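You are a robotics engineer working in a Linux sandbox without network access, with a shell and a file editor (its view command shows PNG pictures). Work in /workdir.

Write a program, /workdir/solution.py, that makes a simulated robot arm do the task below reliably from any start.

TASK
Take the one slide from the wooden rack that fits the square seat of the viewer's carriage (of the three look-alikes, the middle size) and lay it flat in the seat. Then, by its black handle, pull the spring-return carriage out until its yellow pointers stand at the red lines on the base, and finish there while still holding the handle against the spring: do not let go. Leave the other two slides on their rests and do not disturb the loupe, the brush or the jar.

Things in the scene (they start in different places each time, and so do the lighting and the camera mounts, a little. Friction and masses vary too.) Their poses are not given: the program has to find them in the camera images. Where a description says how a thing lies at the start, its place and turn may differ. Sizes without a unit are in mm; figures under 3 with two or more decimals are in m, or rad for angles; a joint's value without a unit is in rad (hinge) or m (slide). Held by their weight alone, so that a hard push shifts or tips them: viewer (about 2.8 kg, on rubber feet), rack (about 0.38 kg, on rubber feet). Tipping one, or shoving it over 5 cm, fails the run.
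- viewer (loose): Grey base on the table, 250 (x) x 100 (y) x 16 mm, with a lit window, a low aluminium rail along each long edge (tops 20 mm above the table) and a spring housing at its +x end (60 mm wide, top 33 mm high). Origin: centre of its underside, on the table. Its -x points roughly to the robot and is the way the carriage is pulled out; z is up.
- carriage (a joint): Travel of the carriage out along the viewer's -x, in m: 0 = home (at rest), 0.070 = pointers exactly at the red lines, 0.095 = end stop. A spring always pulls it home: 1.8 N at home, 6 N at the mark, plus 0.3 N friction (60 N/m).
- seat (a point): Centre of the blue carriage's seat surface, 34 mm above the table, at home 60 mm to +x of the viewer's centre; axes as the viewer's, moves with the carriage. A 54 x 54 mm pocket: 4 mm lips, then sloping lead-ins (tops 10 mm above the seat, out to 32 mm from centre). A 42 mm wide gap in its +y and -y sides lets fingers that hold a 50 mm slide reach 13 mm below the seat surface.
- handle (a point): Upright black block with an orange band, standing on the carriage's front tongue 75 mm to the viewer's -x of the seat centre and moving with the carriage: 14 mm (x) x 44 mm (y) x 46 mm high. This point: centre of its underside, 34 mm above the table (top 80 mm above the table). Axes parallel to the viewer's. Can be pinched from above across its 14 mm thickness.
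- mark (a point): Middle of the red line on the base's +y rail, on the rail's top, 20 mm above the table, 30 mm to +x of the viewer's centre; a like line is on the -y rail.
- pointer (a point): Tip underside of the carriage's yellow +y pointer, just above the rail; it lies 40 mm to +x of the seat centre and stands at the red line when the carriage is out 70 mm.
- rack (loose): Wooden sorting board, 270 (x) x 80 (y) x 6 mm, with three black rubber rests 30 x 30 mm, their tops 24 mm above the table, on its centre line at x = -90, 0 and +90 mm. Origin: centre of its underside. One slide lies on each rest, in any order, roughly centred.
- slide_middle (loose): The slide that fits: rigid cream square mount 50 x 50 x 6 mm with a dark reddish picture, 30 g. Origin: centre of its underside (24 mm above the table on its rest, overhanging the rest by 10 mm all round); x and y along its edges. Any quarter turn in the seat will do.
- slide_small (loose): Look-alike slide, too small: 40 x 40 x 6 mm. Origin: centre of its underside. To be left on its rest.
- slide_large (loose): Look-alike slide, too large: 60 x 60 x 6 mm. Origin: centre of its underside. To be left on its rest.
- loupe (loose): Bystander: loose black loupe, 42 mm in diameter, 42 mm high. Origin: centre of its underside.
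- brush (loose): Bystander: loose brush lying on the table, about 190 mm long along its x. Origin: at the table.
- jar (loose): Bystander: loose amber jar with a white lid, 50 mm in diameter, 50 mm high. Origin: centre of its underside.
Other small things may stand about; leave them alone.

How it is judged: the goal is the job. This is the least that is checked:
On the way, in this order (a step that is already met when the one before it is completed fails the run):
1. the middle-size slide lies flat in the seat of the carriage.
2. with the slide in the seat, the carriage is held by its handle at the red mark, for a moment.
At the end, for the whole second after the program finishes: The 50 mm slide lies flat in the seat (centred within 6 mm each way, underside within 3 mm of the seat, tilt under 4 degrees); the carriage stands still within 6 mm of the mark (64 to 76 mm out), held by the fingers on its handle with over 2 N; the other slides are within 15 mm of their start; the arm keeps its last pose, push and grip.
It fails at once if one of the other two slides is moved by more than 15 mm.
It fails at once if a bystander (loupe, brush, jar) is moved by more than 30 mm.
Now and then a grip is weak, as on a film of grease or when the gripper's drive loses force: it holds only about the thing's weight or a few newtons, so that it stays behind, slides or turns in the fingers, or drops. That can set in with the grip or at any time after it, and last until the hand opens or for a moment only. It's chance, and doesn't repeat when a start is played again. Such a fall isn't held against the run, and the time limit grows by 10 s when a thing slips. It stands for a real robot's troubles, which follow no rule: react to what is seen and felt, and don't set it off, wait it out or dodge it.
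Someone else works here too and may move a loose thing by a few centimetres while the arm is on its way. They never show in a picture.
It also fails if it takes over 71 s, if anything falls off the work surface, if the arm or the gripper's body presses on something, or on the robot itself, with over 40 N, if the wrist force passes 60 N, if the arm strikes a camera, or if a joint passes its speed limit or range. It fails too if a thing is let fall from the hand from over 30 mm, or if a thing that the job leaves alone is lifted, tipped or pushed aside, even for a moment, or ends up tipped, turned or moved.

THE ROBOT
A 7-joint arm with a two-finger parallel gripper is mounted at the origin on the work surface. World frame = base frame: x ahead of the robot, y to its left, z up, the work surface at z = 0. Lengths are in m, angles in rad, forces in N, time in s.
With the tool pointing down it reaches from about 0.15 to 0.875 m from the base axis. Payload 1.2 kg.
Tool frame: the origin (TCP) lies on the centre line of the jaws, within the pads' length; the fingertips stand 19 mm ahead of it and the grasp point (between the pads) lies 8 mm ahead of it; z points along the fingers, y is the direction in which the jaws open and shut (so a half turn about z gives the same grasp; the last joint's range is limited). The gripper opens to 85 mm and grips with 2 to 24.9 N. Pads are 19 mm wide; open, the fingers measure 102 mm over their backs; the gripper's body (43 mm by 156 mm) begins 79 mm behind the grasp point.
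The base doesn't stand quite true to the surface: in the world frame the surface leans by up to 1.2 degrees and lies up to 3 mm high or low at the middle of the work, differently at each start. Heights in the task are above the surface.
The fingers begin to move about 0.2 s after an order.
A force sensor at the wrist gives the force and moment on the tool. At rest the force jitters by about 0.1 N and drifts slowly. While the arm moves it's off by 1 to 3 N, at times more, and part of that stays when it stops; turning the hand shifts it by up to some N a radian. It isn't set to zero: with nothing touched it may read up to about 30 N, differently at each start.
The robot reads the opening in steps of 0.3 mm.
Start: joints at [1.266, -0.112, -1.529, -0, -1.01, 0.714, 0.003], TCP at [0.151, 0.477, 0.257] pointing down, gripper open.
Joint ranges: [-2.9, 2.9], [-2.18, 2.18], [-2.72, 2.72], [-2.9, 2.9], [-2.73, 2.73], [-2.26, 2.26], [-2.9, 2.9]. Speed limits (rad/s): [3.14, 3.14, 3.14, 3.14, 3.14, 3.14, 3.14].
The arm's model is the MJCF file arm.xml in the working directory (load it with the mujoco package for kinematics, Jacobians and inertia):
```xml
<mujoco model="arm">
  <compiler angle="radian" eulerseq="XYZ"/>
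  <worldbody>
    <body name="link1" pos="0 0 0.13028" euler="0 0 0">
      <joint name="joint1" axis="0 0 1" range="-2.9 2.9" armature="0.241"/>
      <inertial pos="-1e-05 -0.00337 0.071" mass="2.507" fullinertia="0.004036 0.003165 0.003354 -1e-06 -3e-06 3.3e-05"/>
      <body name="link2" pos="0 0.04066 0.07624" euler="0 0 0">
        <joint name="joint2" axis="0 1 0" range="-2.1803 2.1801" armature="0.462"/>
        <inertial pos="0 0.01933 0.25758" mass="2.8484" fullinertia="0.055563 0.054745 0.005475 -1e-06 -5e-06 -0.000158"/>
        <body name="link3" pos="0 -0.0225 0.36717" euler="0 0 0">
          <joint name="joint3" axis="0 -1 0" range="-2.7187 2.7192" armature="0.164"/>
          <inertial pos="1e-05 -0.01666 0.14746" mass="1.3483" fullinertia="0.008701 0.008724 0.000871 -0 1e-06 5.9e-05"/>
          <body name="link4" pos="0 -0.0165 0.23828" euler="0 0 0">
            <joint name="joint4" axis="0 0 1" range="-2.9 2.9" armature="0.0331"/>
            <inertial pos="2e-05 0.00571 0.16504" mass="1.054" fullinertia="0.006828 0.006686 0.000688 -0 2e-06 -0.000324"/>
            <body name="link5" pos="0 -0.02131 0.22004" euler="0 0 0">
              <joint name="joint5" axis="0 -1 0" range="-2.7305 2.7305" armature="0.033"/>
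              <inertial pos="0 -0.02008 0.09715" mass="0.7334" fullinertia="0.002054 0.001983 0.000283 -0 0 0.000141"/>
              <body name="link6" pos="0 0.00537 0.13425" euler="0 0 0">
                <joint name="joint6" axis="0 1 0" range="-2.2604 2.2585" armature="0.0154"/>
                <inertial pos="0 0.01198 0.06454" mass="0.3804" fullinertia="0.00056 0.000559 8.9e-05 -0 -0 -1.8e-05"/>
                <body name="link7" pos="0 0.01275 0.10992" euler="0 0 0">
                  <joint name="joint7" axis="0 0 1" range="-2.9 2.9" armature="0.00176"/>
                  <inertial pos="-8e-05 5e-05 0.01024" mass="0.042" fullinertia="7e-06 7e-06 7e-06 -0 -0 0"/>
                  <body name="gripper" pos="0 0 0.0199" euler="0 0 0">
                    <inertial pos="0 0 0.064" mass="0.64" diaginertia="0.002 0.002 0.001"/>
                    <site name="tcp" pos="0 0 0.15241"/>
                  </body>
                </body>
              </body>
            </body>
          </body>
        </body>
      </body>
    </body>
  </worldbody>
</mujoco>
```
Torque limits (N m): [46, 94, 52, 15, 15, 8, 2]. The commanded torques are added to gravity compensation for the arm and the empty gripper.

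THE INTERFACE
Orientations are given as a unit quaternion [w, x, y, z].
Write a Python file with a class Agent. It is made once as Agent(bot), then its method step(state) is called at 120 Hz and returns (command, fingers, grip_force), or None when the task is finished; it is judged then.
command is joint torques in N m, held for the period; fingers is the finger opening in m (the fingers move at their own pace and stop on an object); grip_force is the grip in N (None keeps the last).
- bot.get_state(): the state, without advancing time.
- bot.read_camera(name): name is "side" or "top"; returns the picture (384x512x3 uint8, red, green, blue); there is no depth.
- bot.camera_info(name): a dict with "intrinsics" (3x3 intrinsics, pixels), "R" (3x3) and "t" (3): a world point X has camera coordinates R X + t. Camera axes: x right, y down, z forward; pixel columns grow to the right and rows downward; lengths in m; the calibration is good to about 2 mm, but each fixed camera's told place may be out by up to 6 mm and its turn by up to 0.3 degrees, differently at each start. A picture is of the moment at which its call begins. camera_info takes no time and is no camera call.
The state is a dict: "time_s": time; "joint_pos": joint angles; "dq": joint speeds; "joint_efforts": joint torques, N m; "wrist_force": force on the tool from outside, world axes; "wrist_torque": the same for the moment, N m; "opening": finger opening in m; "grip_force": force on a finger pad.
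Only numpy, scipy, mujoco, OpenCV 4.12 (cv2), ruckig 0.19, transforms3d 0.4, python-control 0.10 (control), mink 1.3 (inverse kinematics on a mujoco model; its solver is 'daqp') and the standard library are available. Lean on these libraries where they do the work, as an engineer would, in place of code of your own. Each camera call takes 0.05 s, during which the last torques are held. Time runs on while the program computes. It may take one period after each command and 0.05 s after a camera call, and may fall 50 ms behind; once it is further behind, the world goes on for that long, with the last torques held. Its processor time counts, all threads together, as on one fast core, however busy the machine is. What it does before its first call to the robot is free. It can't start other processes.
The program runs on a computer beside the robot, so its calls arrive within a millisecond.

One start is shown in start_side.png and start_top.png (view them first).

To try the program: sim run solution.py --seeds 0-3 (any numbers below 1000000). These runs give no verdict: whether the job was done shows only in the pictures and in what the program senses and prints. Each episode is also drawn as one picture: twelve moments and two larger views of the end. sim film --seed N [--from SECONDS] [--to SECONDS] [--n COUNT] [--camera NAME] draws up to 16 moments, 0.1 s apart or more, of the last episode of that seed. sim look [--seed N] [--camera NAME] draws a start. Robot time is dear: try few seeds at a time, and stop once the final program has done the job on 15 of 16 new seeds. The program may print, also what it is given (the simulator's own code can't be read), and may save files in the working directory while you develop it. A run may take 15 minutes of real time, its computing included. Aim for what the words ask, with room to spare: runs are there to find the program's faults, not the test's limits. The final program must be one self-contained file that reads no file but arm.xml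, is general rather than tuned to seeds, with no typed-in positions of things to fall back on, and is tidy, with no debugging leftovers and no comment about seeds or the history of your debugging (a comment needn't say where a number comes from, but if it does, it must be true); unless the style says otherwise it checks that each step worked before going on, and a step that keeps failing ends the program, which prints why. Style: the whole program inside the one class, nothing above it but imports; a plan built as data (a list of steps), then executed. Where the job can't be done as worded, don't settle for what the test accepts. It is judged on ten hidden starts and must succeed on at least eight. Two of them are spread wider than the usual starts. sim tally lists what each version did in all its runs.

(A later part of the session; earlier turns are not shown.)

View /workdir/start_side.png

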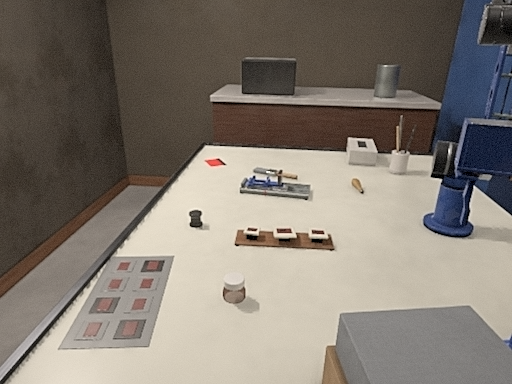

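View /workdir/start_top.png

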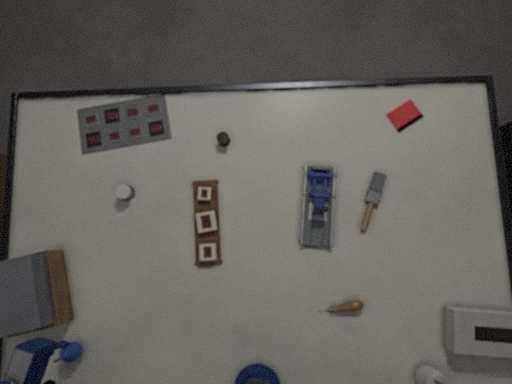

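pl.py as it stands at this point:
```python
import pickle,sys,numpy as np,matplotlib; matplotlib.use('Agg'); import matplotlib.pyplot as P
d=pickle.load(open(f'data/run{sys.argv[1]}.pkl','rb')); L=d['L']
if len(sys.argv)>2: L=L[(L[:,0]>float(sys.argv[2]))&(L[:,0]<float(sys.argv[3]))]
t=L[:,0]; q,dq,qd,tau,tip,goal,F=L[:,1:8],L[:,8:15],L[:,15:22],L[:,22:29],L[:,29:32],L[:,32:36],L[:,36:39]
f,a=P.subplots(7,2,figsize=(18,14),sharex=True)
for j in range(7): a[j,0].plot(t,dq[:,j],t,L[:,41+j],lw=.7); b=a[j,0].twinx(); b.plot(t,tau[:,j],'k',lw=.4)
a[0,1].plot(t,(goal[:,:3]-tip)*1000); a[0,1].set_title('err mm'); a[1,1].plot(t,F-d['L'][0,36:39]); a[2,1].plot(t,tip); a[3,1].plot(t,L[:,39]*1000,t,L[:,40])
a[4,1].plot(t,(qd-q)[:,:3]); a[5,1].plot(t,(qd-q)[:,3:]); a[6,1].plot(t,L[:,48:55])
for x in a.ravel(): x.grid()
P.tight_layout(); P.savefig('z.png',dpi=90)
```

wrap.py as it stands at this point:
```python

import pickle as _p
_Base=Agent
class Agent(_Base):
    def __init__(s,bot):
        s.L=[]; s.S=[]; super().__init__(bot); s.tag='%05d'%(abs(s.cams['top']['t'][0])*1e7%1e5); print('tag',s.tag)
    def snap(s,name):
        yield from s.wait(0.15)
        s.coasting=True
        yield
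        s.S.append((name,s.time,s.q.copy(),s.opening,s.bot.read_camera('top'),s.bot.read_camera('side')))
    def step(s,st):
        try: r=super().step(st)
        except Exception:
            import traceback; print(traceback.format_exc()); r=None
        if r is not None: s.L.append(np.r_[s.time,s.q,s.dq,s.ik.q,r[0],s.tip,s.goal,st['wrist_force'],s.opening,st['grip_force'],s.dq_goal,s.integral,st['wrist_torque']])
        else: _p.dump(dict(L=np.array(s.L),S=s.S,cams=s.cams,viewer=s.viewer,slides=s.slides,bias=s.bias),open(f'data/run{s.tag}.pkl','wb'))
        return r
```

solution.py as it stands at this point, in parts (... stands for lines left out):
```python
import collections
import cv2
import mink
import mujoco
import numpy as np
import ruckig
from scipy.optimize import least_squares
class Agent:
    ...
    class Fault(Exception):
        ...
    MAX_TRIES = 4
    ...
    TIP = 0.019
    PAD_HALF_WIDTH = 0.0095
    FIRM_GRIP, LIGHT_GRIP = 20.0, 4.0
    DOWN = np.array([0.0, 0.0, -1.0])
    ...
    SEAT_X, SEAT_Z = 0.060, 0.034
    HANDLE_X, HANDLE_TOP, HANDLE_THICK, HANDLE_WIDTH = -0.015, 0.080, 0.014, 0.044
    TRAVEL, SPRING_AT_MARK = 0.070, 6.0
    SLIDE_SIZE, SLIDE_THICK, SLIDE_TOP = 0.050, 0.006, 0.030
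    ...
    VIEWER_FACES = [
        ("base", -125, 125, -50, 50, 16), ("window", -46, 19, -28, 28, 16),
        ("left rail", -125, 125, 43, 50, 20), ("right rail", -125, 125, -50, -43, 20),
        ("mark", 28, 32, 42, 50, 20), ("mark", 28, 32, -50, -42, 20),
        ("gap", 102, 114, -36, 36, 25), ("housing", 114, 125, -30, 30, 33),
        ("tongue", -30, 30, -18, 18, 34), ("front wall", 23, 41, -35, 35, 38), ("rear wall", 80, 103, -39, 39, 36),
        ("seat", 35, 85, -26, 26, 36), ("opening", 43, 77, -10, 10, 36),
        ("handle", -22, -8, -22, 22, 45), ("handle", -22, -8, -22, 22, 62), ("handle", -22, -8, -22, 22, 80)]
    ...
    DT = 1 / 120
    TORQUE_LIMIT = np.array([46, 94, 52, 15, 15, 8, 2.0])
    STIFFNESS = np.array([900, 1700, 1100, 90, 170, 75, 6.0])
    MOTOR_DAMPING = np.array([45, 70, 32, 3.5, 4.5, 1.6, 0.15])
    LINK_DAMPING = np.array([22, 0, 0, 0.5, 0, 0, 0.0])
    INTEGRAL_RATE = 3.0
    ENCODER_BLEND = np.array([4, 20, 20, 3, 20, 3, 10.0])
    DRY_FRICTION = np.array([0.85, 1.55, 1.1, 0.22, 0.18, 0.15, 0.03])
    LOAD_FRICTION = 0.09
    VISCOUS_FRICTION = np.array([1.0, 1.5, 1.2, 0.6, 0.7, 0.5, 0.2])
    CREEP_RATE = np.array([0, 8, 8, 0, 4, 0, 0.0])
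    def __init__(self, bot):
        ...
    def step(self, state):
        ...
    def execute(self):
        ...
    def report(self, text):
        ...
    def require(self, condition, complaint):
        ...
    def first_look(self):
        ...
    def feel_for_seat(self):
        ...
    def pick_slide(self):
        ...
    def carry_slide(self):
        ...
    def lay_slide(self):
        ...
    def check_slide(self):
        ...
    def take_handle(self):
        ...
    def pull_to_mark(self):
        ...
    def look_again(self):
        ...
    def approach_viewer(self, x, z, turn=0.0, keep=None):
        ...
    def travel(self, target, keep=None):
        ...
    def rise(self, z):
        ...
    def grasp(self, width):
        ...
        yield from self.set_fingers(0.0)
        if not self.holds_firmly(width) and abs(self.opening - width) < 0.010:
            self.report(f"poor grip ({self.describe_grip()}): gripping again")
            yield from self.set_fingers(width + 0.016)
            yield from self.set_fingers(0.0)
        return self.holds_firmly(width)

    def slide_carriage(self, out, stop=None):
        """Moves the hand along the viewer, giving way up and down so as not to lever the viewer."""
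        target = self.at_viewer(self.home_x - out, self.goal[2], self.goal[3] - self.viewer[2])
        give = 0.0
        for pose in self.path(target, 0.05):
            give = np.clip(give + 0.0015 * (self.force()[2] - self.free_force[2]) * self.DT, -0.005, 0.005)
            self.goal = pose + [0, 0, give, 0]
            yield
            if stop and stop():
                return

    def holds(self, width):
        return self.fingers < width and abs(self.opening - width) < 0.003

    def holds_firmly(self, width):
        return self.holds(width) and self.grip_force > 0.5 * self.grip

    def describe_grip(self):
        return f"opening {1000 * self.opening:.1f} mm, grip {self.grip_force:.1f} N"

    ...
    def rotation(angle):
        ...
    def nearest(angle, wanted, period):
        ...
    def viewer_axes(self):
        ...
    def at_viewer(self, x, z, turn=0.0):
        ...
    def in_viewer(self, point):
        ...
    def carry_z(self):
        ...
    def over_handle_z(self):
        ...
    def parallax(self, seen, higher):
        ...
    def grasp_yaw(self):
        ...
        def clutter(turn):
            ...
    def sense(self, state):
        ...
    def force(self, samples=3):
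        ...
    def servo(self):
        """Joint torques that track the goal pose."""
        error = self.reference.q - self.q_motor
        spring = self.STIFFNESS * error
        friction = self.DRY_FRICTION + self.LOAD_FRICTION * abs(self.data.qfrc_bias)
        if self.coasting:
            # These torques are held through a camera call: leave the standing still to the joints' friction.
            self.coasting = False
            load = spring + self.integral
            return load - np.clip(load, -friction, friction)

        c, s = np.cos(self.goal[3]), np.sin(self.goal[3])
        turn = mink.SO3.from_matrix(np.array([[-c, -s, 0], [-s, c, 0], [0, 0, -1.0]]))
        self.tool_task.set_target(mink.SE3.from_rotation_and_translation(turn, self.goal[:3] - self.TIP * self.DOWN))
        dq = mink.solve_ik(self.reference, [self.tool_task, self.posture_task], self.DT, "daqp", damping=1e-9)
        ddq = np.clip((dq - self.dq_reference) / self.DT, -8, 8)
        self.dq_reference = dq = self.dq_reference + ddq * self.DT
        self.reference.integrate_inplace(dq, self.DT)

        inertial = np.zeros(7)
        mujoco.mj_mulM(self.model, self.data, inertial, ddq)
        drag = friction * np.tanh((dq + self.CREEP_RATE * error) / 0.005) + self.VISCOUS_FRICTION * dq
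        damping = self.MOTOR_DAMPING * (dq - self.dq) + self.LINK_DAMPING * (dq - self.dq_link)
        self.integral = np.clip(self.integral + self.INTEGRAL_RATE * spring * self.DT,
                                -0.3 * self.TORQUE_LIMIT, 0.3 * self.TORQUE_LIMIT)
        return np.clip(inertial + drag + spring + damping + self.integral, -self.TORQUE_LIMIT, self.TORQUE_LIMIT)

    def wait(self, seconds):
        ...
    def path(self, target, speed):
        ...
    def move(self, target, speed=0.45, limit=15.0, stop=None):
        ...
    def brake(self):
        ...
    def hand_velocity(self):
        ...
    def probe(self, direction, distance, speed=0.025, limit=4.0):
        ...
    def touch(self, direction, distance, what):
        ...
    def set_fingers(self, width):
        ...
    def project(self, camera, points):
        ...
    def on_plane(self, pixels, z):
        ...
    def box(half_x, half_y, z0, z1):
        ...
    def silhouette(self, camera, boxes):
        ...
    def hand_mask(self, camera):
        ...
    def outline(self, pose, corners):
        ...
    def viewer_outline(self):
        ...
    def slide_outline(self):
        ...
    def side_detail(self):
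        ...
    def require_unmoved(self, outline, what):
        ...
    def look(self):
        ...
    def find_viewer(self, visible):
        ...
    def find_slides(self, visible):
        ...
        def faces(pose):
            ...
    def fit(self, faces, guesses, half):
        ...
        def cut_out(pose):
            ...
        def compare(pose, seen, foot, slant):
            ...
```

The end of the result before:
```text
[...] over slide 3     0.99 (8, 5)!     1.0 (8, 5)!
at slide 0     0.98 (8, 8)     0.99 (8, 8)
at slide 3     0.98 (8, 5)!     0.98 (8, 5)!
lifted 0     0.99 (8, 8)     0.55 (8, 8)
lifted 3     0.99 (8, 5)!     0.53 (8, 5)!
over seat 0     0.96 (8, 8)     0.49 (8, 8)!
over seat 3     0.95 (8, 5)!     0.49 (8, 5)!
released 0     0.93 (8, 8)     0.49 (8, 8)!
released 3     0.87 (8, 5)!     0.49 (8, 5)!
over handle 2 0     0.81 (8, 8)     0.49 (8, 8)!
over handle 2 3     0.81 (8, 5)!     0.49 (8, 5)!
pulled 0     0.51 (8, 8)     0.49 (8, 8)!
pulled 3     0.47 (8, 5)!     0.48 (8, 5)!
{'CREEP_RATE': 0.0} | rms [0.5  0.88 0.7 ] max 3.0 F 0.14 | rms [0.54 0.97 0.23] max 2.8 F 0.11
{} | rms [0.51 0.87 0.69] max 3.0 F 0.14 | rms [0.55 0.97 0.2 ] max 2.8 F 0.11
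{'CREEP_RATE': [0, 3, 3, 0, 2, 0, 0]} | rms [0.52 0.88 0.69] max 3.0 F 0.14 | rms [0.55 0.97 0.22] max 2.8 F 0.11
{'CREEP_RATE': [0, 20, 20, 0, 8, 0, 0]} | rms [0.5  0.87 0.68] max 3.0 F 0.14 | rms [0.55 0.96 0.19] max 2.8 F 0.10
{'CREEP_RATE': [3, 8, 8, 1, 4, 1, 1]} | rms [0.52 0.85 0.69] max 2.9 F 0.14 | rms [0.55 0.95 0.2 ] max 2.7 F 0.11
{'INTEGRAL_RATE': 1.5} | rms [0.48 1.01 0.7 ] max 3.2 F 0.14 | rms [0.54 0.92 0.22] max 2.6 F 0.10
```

```bash
cd /workdir; cat > wrap.py <<'E'

import pickle as _p
_Base=Agent
class _Bot:
    def __init__(s,b,a): s.b=b; s.a=a
    def get_state(s): return s.b.get_state()
    def camera_info(s,n): return s.b.camera_info(n)
    def read_camera(s,n):
        im=s.b.read_camera(n); s.a.S.append((n,s.a.time,s.a.q.copy(),s.a.opening,im)); return im
class Agent(_Base):
    def __init__(s,bot):
        s.L=[]; s.S=[]; super().__init__(_Bot(bot,s)); s.tag='%05d'%(abs(s.cams['top']['t'][0])*1e7%1e5); print('tag',s.tag)
    def look(s):
        yield from super().look()
        s.report(f'   viewer {np.round(s.viewer*[1e3,1e3,57.3],1)} slide {None if s.slide is None else np.round(s.slide*[1e3,1e3,57.3,1e3],1)} others {[np.round(o[[0,1,3]]*1e3).tolist() for o in s.other_slides]}')
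    def step(s,st):
        try: r=super().step(st)
        except Exception:
            import traceback; print(traceback.format_exc()); r=None
        if r is not None: s.L.append(np.r_[s.time,s.q,s.dq,s.reference.q,r[0],s.tip,s.goal,st['wrist_force'],s.opening,st['grip_force'],s.dq_reference,s.integral,st['wrist_torque']])
        else: _p.dump(dict(L=np.array(s.L),S=s.S,cams=s.cams),open(f'data/run{s.tag}.pkl','wb'))
        return r
E
cat solution.py wrap.py > dev.py; sim run dev.py --seeds 0-3
```

```text
seed 0: ran (32.46 s, 0.23 s of it while the program computed)
  peaks (forces smoothed over 0.04 s; joint_speed as a share of its limit): {'wrist_N': 13.48, 'joint_speed': 0.53}
  printed:
    tag 28388
      0.0 s     viewer [ 548.3 -178.8  -19.6] slide [ 555.6  359.7 -152.2   51. ] others [[628.0, 415.0, 41.0], [477.0, 311.0, 62.0]]
     10.6 s  seat felt [-4.2 -1.8] mm from where it was seen, at height 35.3 mm
     17.6 s  slide picked
     21.6 s  slide let go 0.6 mm above the seat
     24.1 s  slide seated, its top is -0.1 mm off
     31.2 s  done: carriage held 69.0 mm out against 6.4 N
seed 1: ran (29.97 s, 0.14 s of it while the program computed)
  peaks (forces smoothed over 0.04 s; joint_speed as a share of its limit): {'wrist_N': 11.87, 'joint_speed': 0.67}
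  printed:
    tag 05964
      0.0 s     viewer [599.9   5.7  17.8] slide [601.3 186.3 154.4  49.9] others [[439.0, 258.0, 40.0], [522.0, 226.0, 61.0]]
     10.2 s  seat felt [ 6.1 -9. ] mm from where it was seen, at height 32.8 mm
     16.6 s  slide picked
     19.3 s  slide let go -0.0 mm above the seat
     21.8 s  slide seated, its top is -0.0 mm off
     28.7 s  done: carriage held 69.3 mm out against 6.5 N
seed 2: ran (35.23 s, 0.47 s of it while the program computed)
  peaks (forces smoothed over 0.04 s; joint_speed as a share of its limit): {'wrist_N': 13.04, 'joint_speed': 0.52}; upsets: ['viewer was moved 19 mm at 1.7 s']
  printed:
    tag 47752
      0.0 s     viewer [ 589.2 -111.7  -17.1] slide [612.7 239.5 173.2  49.8] others [[520.0, 255.0, 40.0], [430.0, 271.0, 62.0]]
      2.4 s  feel for the seat: the viewer has been moved
      4.0 s     viewer [ 605.8 -120.8  -17.1] slide [612.8 239.7 173.   50.5] others [[520.0, 255.0, 40.0], [430.0, 271.0, 62.0]]
     14.0 s  seat felt [-6.5 -2.5] mm from where it was seen, at height 32.7 mm
     20.7 s  slide picked
     24.2 s  slide let go -0.2 mm above the seat
     26.7 s  slide seated, its top is -0.1 mm off
     33.9 s  done: carriage held 69.0 mm out against 6.3 N
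seed 3: ran (35.48 s, 0.44 s of it while the program computed)
  peaks (forces smoothed over 0.04 s; joint_speed as a share of its limit): {'wrist_N': 11.7, 'joint_speed': 0.52}; upsets: ['viewer was moved 25 mm at 1.6 s']
  printed:
    tag 40047
      0.0 s     viewer [ 582.5 -161.7    3.2] slide [ 626.   163.9 -175.6   50.7] others [[537.0, 173.0, 61.0], [449.0, 180.0, 39.0]]
      2.4 s  feel for the seat: the viewer has been moved
      4.1 s     viewer [ 570.  -140.3    3. ] slide [ 626.   163.8 -175.6   50.6] others [[449.0, 180.0, 39.0], [537.0, 173.0, 61.0]]
     14.6 s  seat felt [-1.1  3. ] mm from where it was seen, at height 32.7 mm
     21.2 s  slide picked
     24.4 s  slide let go -0.1 mm above the seat
     27.0 s  slide seated, its top is -0.1 mm off
     34.2 s  done: carriage held 68.9 mm out against 6.2 N
seed 0 drawn, picture: /workdir/pics/film_14_0.png
seed 1 drawn, picture: /workdir/pics/film_14_1.png
seed 2 drawn, picture: /workdir/pics/film_14_2.png
seed 3 drawn, picture: /workdir/pics/film_14_3.png
4 run
```

```bash
cd /workdir; python pl.py 28388 12 32
```

View /workdir/z.png

View /workdir/pics/film_14_1.png

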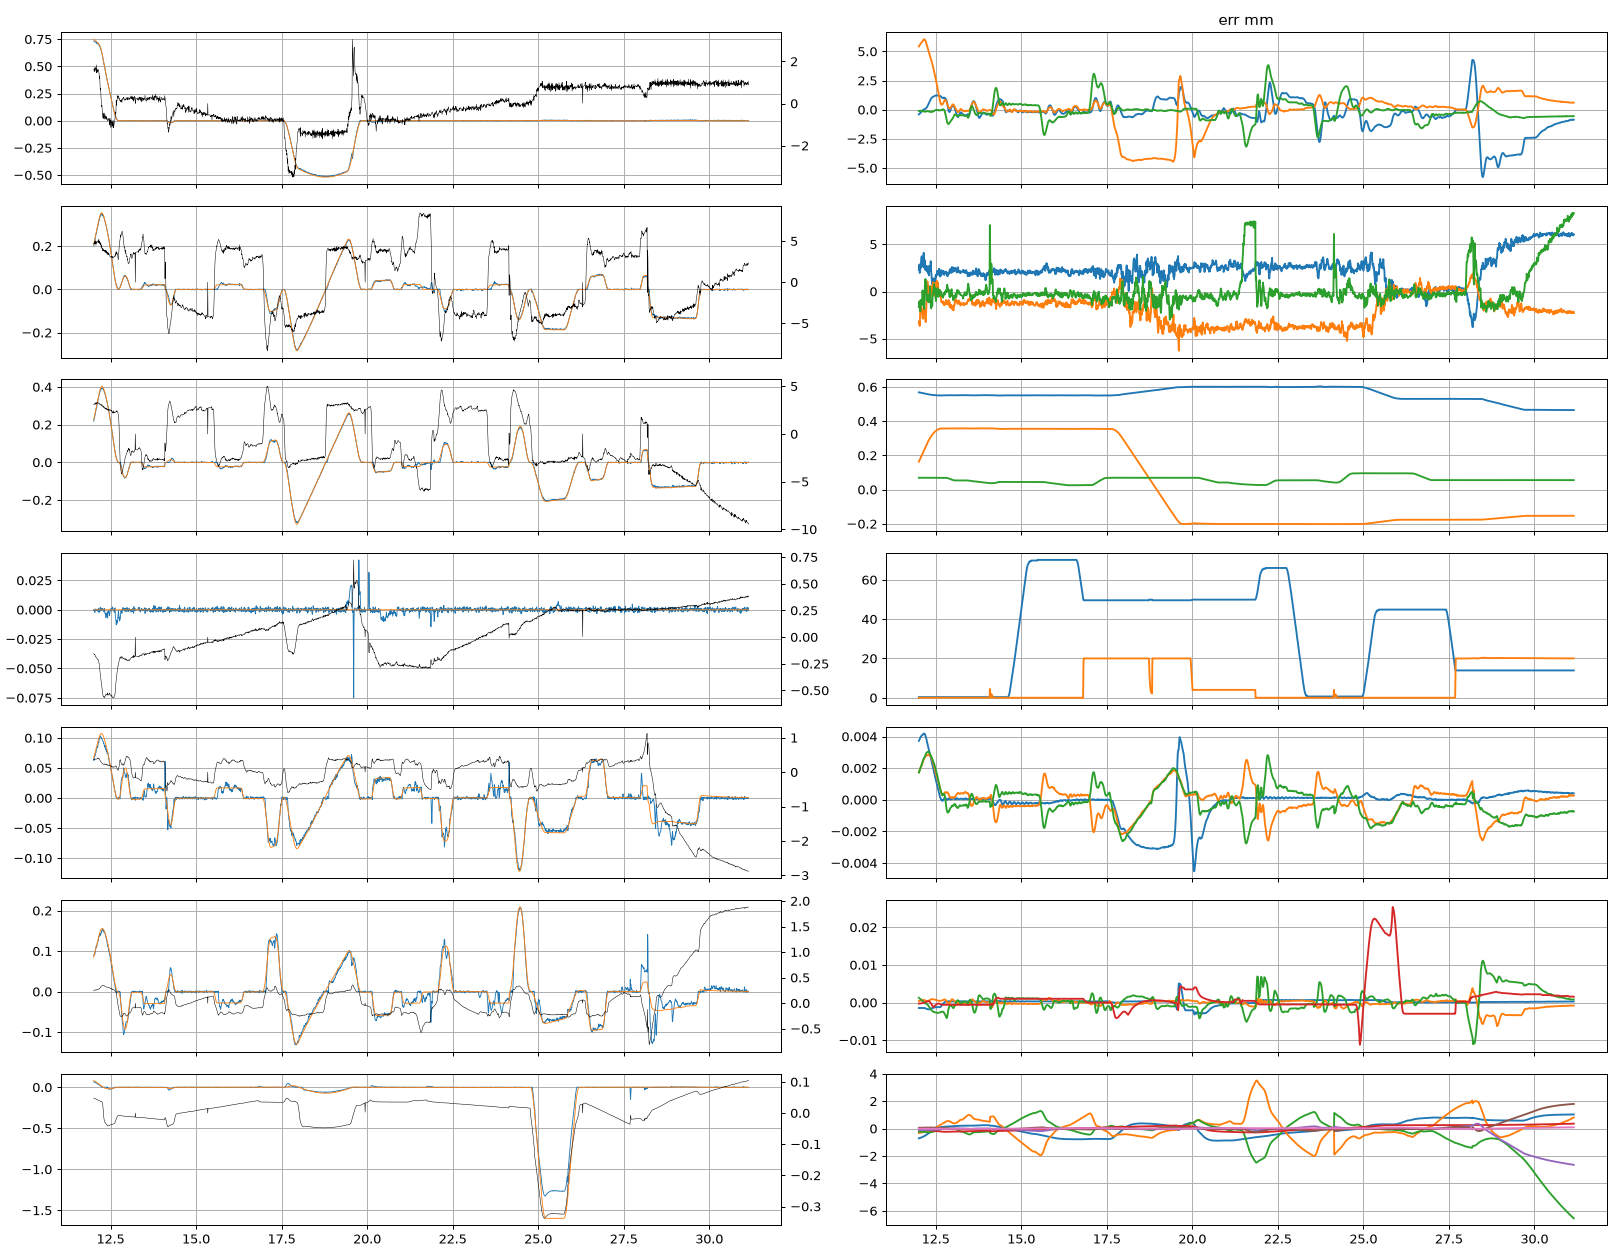

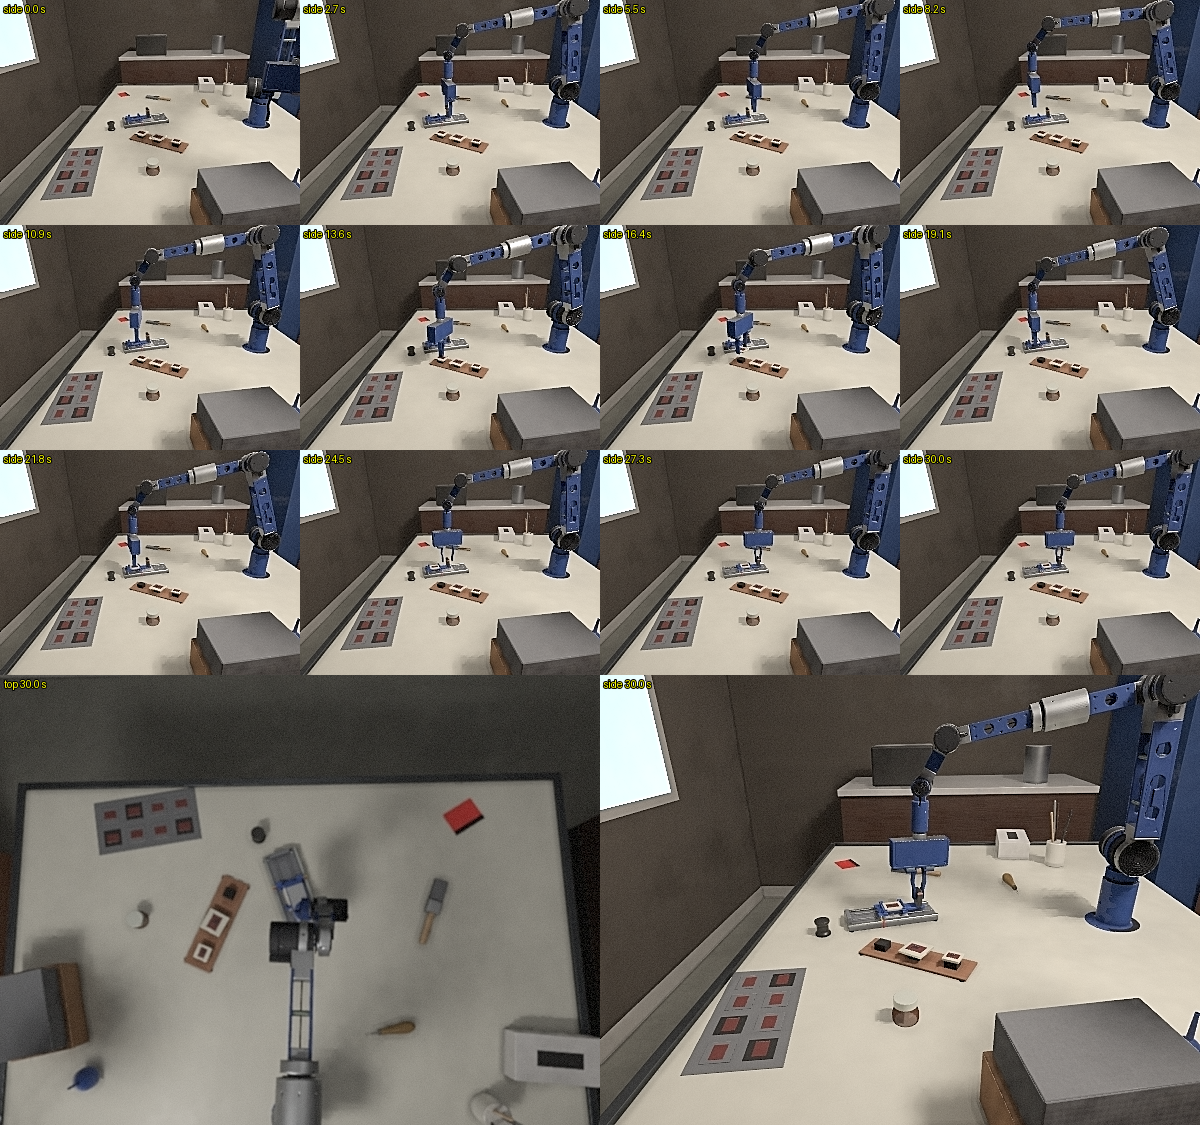

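```bash
cd /workdir; python - <<'E'
s=open('solution.py').read()
a=s.index('    def slide_carriage'); b=s.index('    def holds(')
s=s[:a]+'''    def slide_carriage(self, out, stop=None):
        target = self.at_viewer(self.home_x - out, self.goal[2], self.goal[3] - self.viewer[2])
        for pose in self.path(target, 0.05):
            self.goal[:2] = pose[:2]
            self.give_way()
            yield
            if stop and stop():
                return

    def give_way(self):
        """Lets the hand on the handle follow any upward or downward force, so as not to lever the viewer."""
        z = self.goal[2] + 0.0015 * (self.force()[2] - self.free_force[2]) * self.DT
        self.goal[2] = np.clip(z, self.seat_z + 0.014, self.seat_z + 0.026)

'''+s[b:]
s=s.replace('''                yield
                out = ''','''                self.give_way()
                yield
                out = ''')
s=s.replace("-0.3 * self.TORQUE_LIMIT, 0.3 *","-0.4 * self.TORQUE_LIMIT, 0.4 *")
open('solution.py','w').write(s)
E
cat solution.py wrap.py > dev.py; sim run dev.py --seeds 4-11 | grep -v drawn
```

```text
seed 4: ran (33.07 s, 0.17 s of it while the program computed)
  peaks (forces smoothed over 0.04 s; joint_speed as a share of its limit): {'wrist_N': 7.61, 'joint_speed': 0.53}
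  printed:
    tag 39833
      0.0 s     viewer [ 524.6 -111.5  -16.6] slide [445.7 275.8 168.   49.7] others [[624.0, 251.0, 60.0], [532.0, 264.0, 39.0]]
     10.8 s  seat felt [ 4.9 -0.1] mm from where it was seen, at height 37.8 mm
     18.1 s  slide picked
     22.6 s  slide let go -0.3 mm above the seat
     25.1 s  slide seated, its top is -0.1 mm off
     31.8 s  done: carriage held 69.5 mm out against 6.5 N
seed 5: ran (31.6 s, 0.22 s of it while the program computed)
  peaks (forces smoothed over 0.04 s; joint_speed as a share of its limit): {'wrist_N': 7.99, 'joint_speed': 0.52}
  printed:
    tag 47926
      0.0 s     viewer [ 523.5 -152.5   -9.1] slide [578.5 179.1 149.2  49.8] others [[507.0, 237.0, 41.0], [647.0, 121.0, 60.0]]
     11.0 s  seat felt [ 1.4 -2.9] mm from where it was seen, at height 31.3 mm
     17.6 s  slide picked
     21.0 s  slide let go -0.3 mm above the seat
     23.5 s  slide seated, its top is -0.2 mm off
     30.3 s  done: carriage held 69.4 mm out against 6.1 N
seed 6: ran (31.4 s, 0.15 s of it while the program computed)
  peaks (forces smoothed over 0.04 s; joint_speed as a share of its limit): {'wrist_N': 7.24, 'joint_speed': 0.52}
  printed:
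    tag 66804
      0.0 s     viewer [467.2 -99.8  -4.6] slide [ 610.6  205.6 -163.7   49.7] others [[521.0, 196.0, 40.0], [436.0, 178.0, 61.0]]
     10.8 s  seat felt [1.9 2.6] mm from where it was seen, at height 37.2 mm
     17.5 s  slide picked
     20.8 s  slide let go -1.6 mm above the seat
     23.3 s  slide seated, its top is -0.0 mm off
     30.1 s  done: carriage held 69.4 mm out against 6.4 N
seed 7: ran (32.08 s, 0.19 s of it while the program computed)
  peaks (forces smoothed over 0.04 s; joint_speed as a share of its limit): {'wrist_N': 8.12, 'joint_speed': 0.52}
  printed:
    tag 97241
      0.0 s     viewer [ 492.9 -154.2  -10.9] slide [ 574.6  166.  -162.9   50.2] others [[400.0, 114.0, 39.0], [484.0, 138.0, 61.0]]
     11.1 s  seat felt [1.  0.7] mm from where it was seen, at height 33.6 mm
     17.7 s  slide picked
     21.0 s  slide let go -0.5 mm above the seat
     23.5 s  slide seated, its top is -0.2 mm off
     30.8 s  done: carriage held 69.2 mm out against 5.9 N
seed 8: ran (33.47 s, 0.32 s of it while the program computed)
  peaks (forces smoothed over 0.04 s; joint_speed as a share of its limit): {'wrist_N': 7.92, 'joint_speed': 0.52}; upsets: ['viewer was moved 16 mm at 1.4 s']
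  printed:
    tag 82116
      0.0 s     viewer [453.4  25.3  11.9] slide [ 628.7  298.1 -164.5   50.3] others [[456.0, 244.0, 40.0], [543.0, 269.0, 61.0]]
      2.0 s  feel for the seat: the viewer has been moved
      3.4 s     viewer [462.6  38.5  11.6] slide [ 628.7  298.1 -164.6   50.1] others [[456.0, 244.0, 41.0], [543.0, 269.0, 61.0]]
     13.2 s  seat felt [-1.   2.1] mm from where it was seen, at height 34.4 mm
     19.8 s  slide picked
     22.9 s  slide let go -0.2 mm above the seat
     25.4 s  slide seated, its top is -0.0 mm off
     32.2 s  done: carriage held 69.3 mm out against 6.4 N
seed 9: ran (35.27 s, 0.62 s of it while the program computed)
  peaks (forces smoothed over 0.04 s; joint_speed as a share of its limit): {'wrist_N': 8.28, 'joint_speed': 0.5}; upsets: ['viewer was moved 22 mm at 2.1 s']
  printed:
    tag 38603
      0.0 s     viewer [ 511.  -256.    11.2] slide [ 442.4  176.7 -142.4   50. ] others [[521.0, 223.0, 40.0], [367.0, 128.0, 61.0]]
      2.8 s  feel for the seat: the viewer has been moved
      4.3 s     viewer [ 492.2 -266.7   11.2] slide [ 442.4  176.7 -142.5   49.9] others [[521.0, 223.0, 40.0], [367.0, 128.0, 61.0]]
     14.0 s  seat felt [-6.1 -3.4] mm from where it was seen, at height 35.9 mm
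     21.1 s  slide picked
     24.7 s  slide let go -0.2 mm above the seat
     27.2 s  slide seated, its top is -0.1 mm off
     34.0 s  done: carriage held 69.5 mm out against 6.2 N
seed 10: ran (32.58 s, 0.23 s of it while the program computed)
  peaks (forces smoothed over 0.04 s; joint_speed as a share of its limit): {'wrist_N': 7.53, 'joint_speed': 0.53}
  printed:
    tag 42294
      0.0 s     viewer [ 568.9 -171.4  -14.2] slide [ 535.3  105.5 -176.7   50. ] others [[358.0, 127.0, 40.0], [448.0, 116.0, 61.0]]
     11.0 s  seat felt [ 1.4 -0.3] mm from where it was seen, at height 34.0 mm
     17.9 s  slide picked
     22.1 s  slide let go -0.2 mm above the seat
     24.6 s  slide seated, its top is -0.0 mm off
     31.3 s  done: carriage held 69.5 mm out against 6.4 N
seed 11: ran (33.47 s, 0.21 s of it while the program computed)
  peaks (forces smoothed over 0.04 s; joint_speed as a share of its limit): {'wrist_N': 8.14, 'joint_speed': 0.52}
  printed:
    tag 14149
      0.0 s     viewer [ 473.2 -270.9  -18.1] slide [543.8 190.2 183.4  50.5] others [[456.0, 196.0, 61.0], [634.0, 189.0, 37.0]]
     11.4 s  seat felt [ 6.2 -0.5] mm from where it was seen, at height 33.4 mm
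     18.7 s  slide picked
     22.5 s  slide let go -0.1 mm above the seat
     25.0 s  slide seated, its top is 0.0 mm off
     32.2 s  done: carriage held 69.3 mm out against 6.7 N
8 run
```

```bash
cd /workdir; cat > scan.py <<'E'
import pickle,glob,numpy as np,sys
for f in sorted(glob.glob('data/run*.pkl')):
    L=pickle.load(open(f,'rb'))['L']; t=L[:,0]; o=L[:,39]; g=L[:,40]
    k=np.flatnonzero((g[:-1]>15)&(g[1:]<15)); out=[]
    for i in k:
        seg=g[i+1:i+60]
        if abs(seg[10:]-4).max()>1: out.append((round(t[i],1),round(seg.min(),2),int((seg<15).sum()),round(o[i]*1e3),round(o[i:i+60].max()*1e3)))
    p=np.flatnonzero((abs(g-4)<1)&(abs(o-.05)<.002)); p=p[p>p[-1]-100] if len(p) else p
    print(f,out,'lateral err in seat',(1e3*(L[p[-20:],32:34]-L[p[-20:],29:31]).mean(0)).round(1) if len(p) else None)
E
python scan.py
cat > inj.py <<'E'

_Dev=Agent
class Agent(_Dev):
    MODES=__MODES__
    def __init__(s,bot):
        super().__init__(bot); s.mode,s.arg=s.MODES[s.tag]; s.t0=None; s.phase=None; print('inject',s.mode,s.arg)
    def carry_slide(s):
        s.phase='carry'; s.p0=s.tip.copy()
        if s.mode=='off' and s.t0 is None:
            s.t0=-9; yield from super().carry_slide(); yield from s.move(s.goal+np.r_[np.array(s.arg[:2])@s.viewer_axes(),s.arg[2]])
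        else: yield from super().carry_slide()
        s.phase=None
    def pull_to_mark(s):
        s.phase='pull'; s.p0=s.tip.copy(); yield from super().pull_to_mark()
    def step(s,st):
        r=super().step(st)
        if r is None: return r
        if s.t0 is None:
            if s.mode=='drop' and s.phase=='carry' and (np.linalg.norm(s.tip-s.p0)>s.arg if s.arg>0 else np.linalg.norm(s.in_viewer(s.tip)-[.06,0])<-s.arg): s.t0=s.time
            if s.mode=='weak' and s.phase=='pull' and np.linalg.norm(s.tip-s.p0)>s.arg: s.t0=s.time
        elif s.mode=='drop' and s.time-s.t0<0.12: return r[0],0.06,r[2]
        elif s.mode=='weak' and s.t0>0:
            if s.fingers>0.02: s.t0=-9
            return r[0],r[1],2.0
        return r
E
M="{'28388':('drop',0.15),'05964':('off',(0.011,0,0)),'47752':('weak',0.06),'40047':('drop',-0.04),'39833':('drop',0.005),'47926':('off',(0,0.010,0.2))}"
(cat solution.py wrap.py; sed "s/__MODES__/$M/" inj.py) > devi.py; sim run devi.py --seeds 0-5
```

```text
data/run05964.pkl [] lateral err in seat [-0.3  0.3]
data/run14149.pkl [] lateral err in seat [-0.2  0.2]
data/run28388.pkl [(np.float64(18.7), np.float64(2.13), 11, 50, 50)] lateral err in seat [-0.7  0.3]
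data/run38603.pkl [] lateral err in seat [-0.7  0.3]
data/run39833.pkl [] lateral err in seat [-1.3  0.2]
data/run40047.pkl [] lateral err in seat [-0.2 -0.1]
data/run42294.pkl [] lateral err in seat [-0.1 -0.1]
data/run47752.pkl [] lateral err in seat [-0.3  0. ]
data/run47926.pkl [(np.float64(19.1), np.float64(1.83), 55, 50, 50)] lateral err in seat [-1.3  0.1]
data/run66804.pkl [(np.float64(16.9), np.float64(9.21), 59, 50, 50)] lateral err in seat [-0.4  0.1]
data/run82116.pkl [] lateral err in seat [-0.3 -0.1]
data/run97241.pkl [] lateral err in seat [-0.7  0.2]
seed 0: ran (41.81 s, 0.49 s of it while the program computed)
  peaks (forces smoothed over 0.04 s; joint_speed as a share of its limit): {'wrist_N': 7.74, 'joint_speed': 0.53}
  printed:
    tag 28388
    inject drop 0.15
      0.0 s     viewer [ 548.3 -178.8  -19.6] slide [ 555.6  359.7 -152.2   51. ] others [[628.0, 415.0, 41.0], [477.0, 311.0, 62.0]]
     10.6 s  seat felt [-4.2 -1.8] mm from where it was seen, at height 35.3 mm
     17.6 s  slide picked
     18.7 s  carry the slide: the slide was lost on the way (opening 50.9 mm, grip 0.0 N)
     20.6 s     viewer [ 548.4 -178.9  -19.7] slide [ 576.6   96.6 -177.4   46.1] others [[628.0, 415.0, 41.0], [477.0, 311.0, 62.0]]
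     28.3 s  slide picked
     31.4 s  slide let go -0.3 mm above the seat
     33.8 s  slide seated, its top is -0.1 mm off
     40.5 s  done: carriage held 69.4 mm out against 6.4 N
seed 1: ran (26.36 s, 0.52 s of it while the program computed)
  peaks (forces smoothed over 0.04 s; joint_speed as a share of its limit): {'wrist_N': 9.86, 'joint_speed': 0.67}
  printed:
    tag 05964
    inject off (0.011, 0, 0)
      0.0 s     viewer [599.9   5.7  17.8] slide [601.3 186.3 154.4  49.9] others [[439.0, 258.0, 40.0], [522.0, 226.0, 61.0]]
     10.2 s  seat felt [ 6.1 -9. ] mm from where it was seen, at height 32.8 mm
     16.6 s  slide picked
     19.6 s  slide let go 4.5 mm above the seat
     21.9 s  check the slide: the slide is not seated, its top is 4.9 mm off
     24.1 s  pick the slide: the viewer was not seen
     24.3 s  pick the slide: the viewer was not seen
     24.5 s  pick the slide: the viewer was not seen
     24.8 s  pick the slide: the viewer was not seen
     24.8 s  giving up: 'pick the slide' keeps failing
seed 2: ran (38.36 s, 0.42 s of it while the program computed)
  peaks (forces smoothed over 0.04 s; joint_speed as a share of its limit): {'wrist_N': 7.84, 'joint_speed': 0.52}; upsets: ['viewer was moved 19 mm at 1.8 s']
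  printed:
    tag 47752
    inject weak 0.06
      0.0 s     viewer [ 589.2 -111.7  -17.1] slide [612.7 239.5 173.2  49.8] others [[520.0, 255.0, 40.0], [430.0, 271.0, 62.0]]
      2.4 s  feel for the seat: the viewer has been moved
      4.1 s     viewer [ 605.8 -120.8  -17.2] slide [612.9 239.7 173.1  50.5] others [[520.0, 255.0, 40.0], [430.0, 271.0, 62.0]]
     13.9 s  seat felt [-6.5 -2.5] mm from where it was seen, at height 32.7 mm
     20.6 s  slide picked
     24.1 s  slide let go -0.4 mm above the seat
     26.6 s  slide seated, its top is -0.3 mm off
     32.1 s  the carriage is not held at the mark (opening 14.5 mm, grip 2.3 N)
     37.1 s  done: carriage held 69.4 mm out against 6.4 N
seed 3: ran (44.39 s, 0.61 s of it while the program computed)
  peaks (forces smoothed over 0.04 s; joint_speed as a share of its limit): {'wrist_N': 8.68, 'joint_speed': 0.52}; upsets: ['viewer was moved 25 mm at 1.6 s']
  printed:
    tag 40047
    inject drop -0.04
      0.0 s     viewer [ 582.5 -161.7    3.2] slide [ 626.   163.9 -175.6   50.7] others [[537.0, 173.0, 61.0], [449.0, 180.0, 39.0]]
      2.4 s  feel for the seat: the viewer has been moved
      4.1 s     viewer [ 570.  -140.3    3. ] slide [ 626.   163.8 -175.6   50.6] others [[449.0, 180.0, 39.0], [537.0, 173.0, 61.0]]
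     14.6 s  seat felt [-1.1  3. ] mm from where it was seen, at height 32.6 mm
     21.2 s  slide picked
     22.6 s  carry the slide: the slide was lost on the way (opening 55.9 mm, grip 0.0 N)
     25.1 s     viewer [ 571.  -139.6    3.6] slide [ 632.6 -136.2 -176.6   50.5] others [[449.0, 180.0, 39.0], [537.0, 173.0, 61.0]]
     31.6 s  slide picked
     33.5 s  slide let go 0.0 mm above the seat
     36.0 s  slide seated, its top is 0.1 mm off
     43.1 s  done: carriage held 69.5 mm out against 6.4 N
seed 4: ran (42.5 s, 0.36 s of it while the program computed)
  peaks (forces smoothed over 0.04 s; joint_speed as a share of its limit): {'wrist_N': 7.58, 'joint_speed': 0.53}
  printed:
    tag 39833
    inject drop 0.005
      0.0 s     viewer [ 524.6 -111.5  -16.6] slide [445.7 275.8 168.   49.7] others [[624.0, 251.0, 60.0], [532.0, 264.0, 39.0]]
     10.8 s  seat felt [ 5.  -0.1] mm from where it was seen, at height 37.8 mm
     18.1 s  slide picked
     18.6 s  carry the slide: the slide was lost on the way (opening 58.1 mm, grip 0.0 N)
     20.3 s     viewer [ 524.6 -111.5  -16.6] slide [364.6 287.4 158.9  47.2] others [[624.0, 251.0, 61.0], [532.0, 264.0, 39.0]]
     27.6 s  slide picked
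     32.1 s  slide let go -0.2 mm above the seat
     34.5 s  slide seated, its top is -0.1 mm off
     41.2 s  done: carriage held 69.5 mm out against 6.3 N
seed 5: ran (52.34 s, 0.66 s of it while the program computed)
  peaks (forces smoothed over 0.04 s; joint_speed as a share of its limit): {'wrist_N': 22.95, 'joint_speed': 0.53}
  printed:
    tag 47926
    inject off (0, 0.01, 0.2)
      0.0 s     viewer [ 523.5 -152.5   -9.1] slide [578.5 179.1 149.2  49.8] others [[507.0, 237.0, 41.0], [647.0, 121.0, 60.0]]
     11.1 s  seat felt [ 1.4 -2.8] mm from where it was seen, at height 31.4 mm
     17.6 s  pick the slide: the slide stayed behind (opening 0.3 mm, grip 0.0 N)
     19.5 s     viewer [ 523.5 -152.5   -9.1] slide [575.8 176.7 148.8  49.7] others [[507.0, 237.0, 41.0], [647.0, 121.0, 61.0]]
     26.1 s  slide picked
     29.8 s  slide let go 4.8 mm above the seat
     30.6 s  lay the slide: the hand bumped into something
     33.0 s     viewer [ 521.6 -154.   -10.6] slide [ 580.2 -166.9 -182.3   49.2] others [[507.0, 237.0, 40.0], [647.0, 121.0, 61.0]]
     39.4 s  slide picked
     41.7 s  slide let go -0.5 mm above the seat
     44.2 s  slide seated, its top is -0.3 mm off
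     51.0 s  done: carriage held 69.2 mm out against 6.7 N
seed 0 drawn, picture: /workdir/pics/film_28_0.png
seed 1 drawn, picture: /workdir/pics/film_28_1.png
seed 2 drawn, picture: /workdir/pics/film_28_2.png
seed 3 drawn, picture: /workdir/pics/film_28_3.png
seed 4 drawn, picture: /workdir/pics/film_28_4.png
seed 5 drawn, picture: /workdir/pics/film_28_5.png
6 run
```

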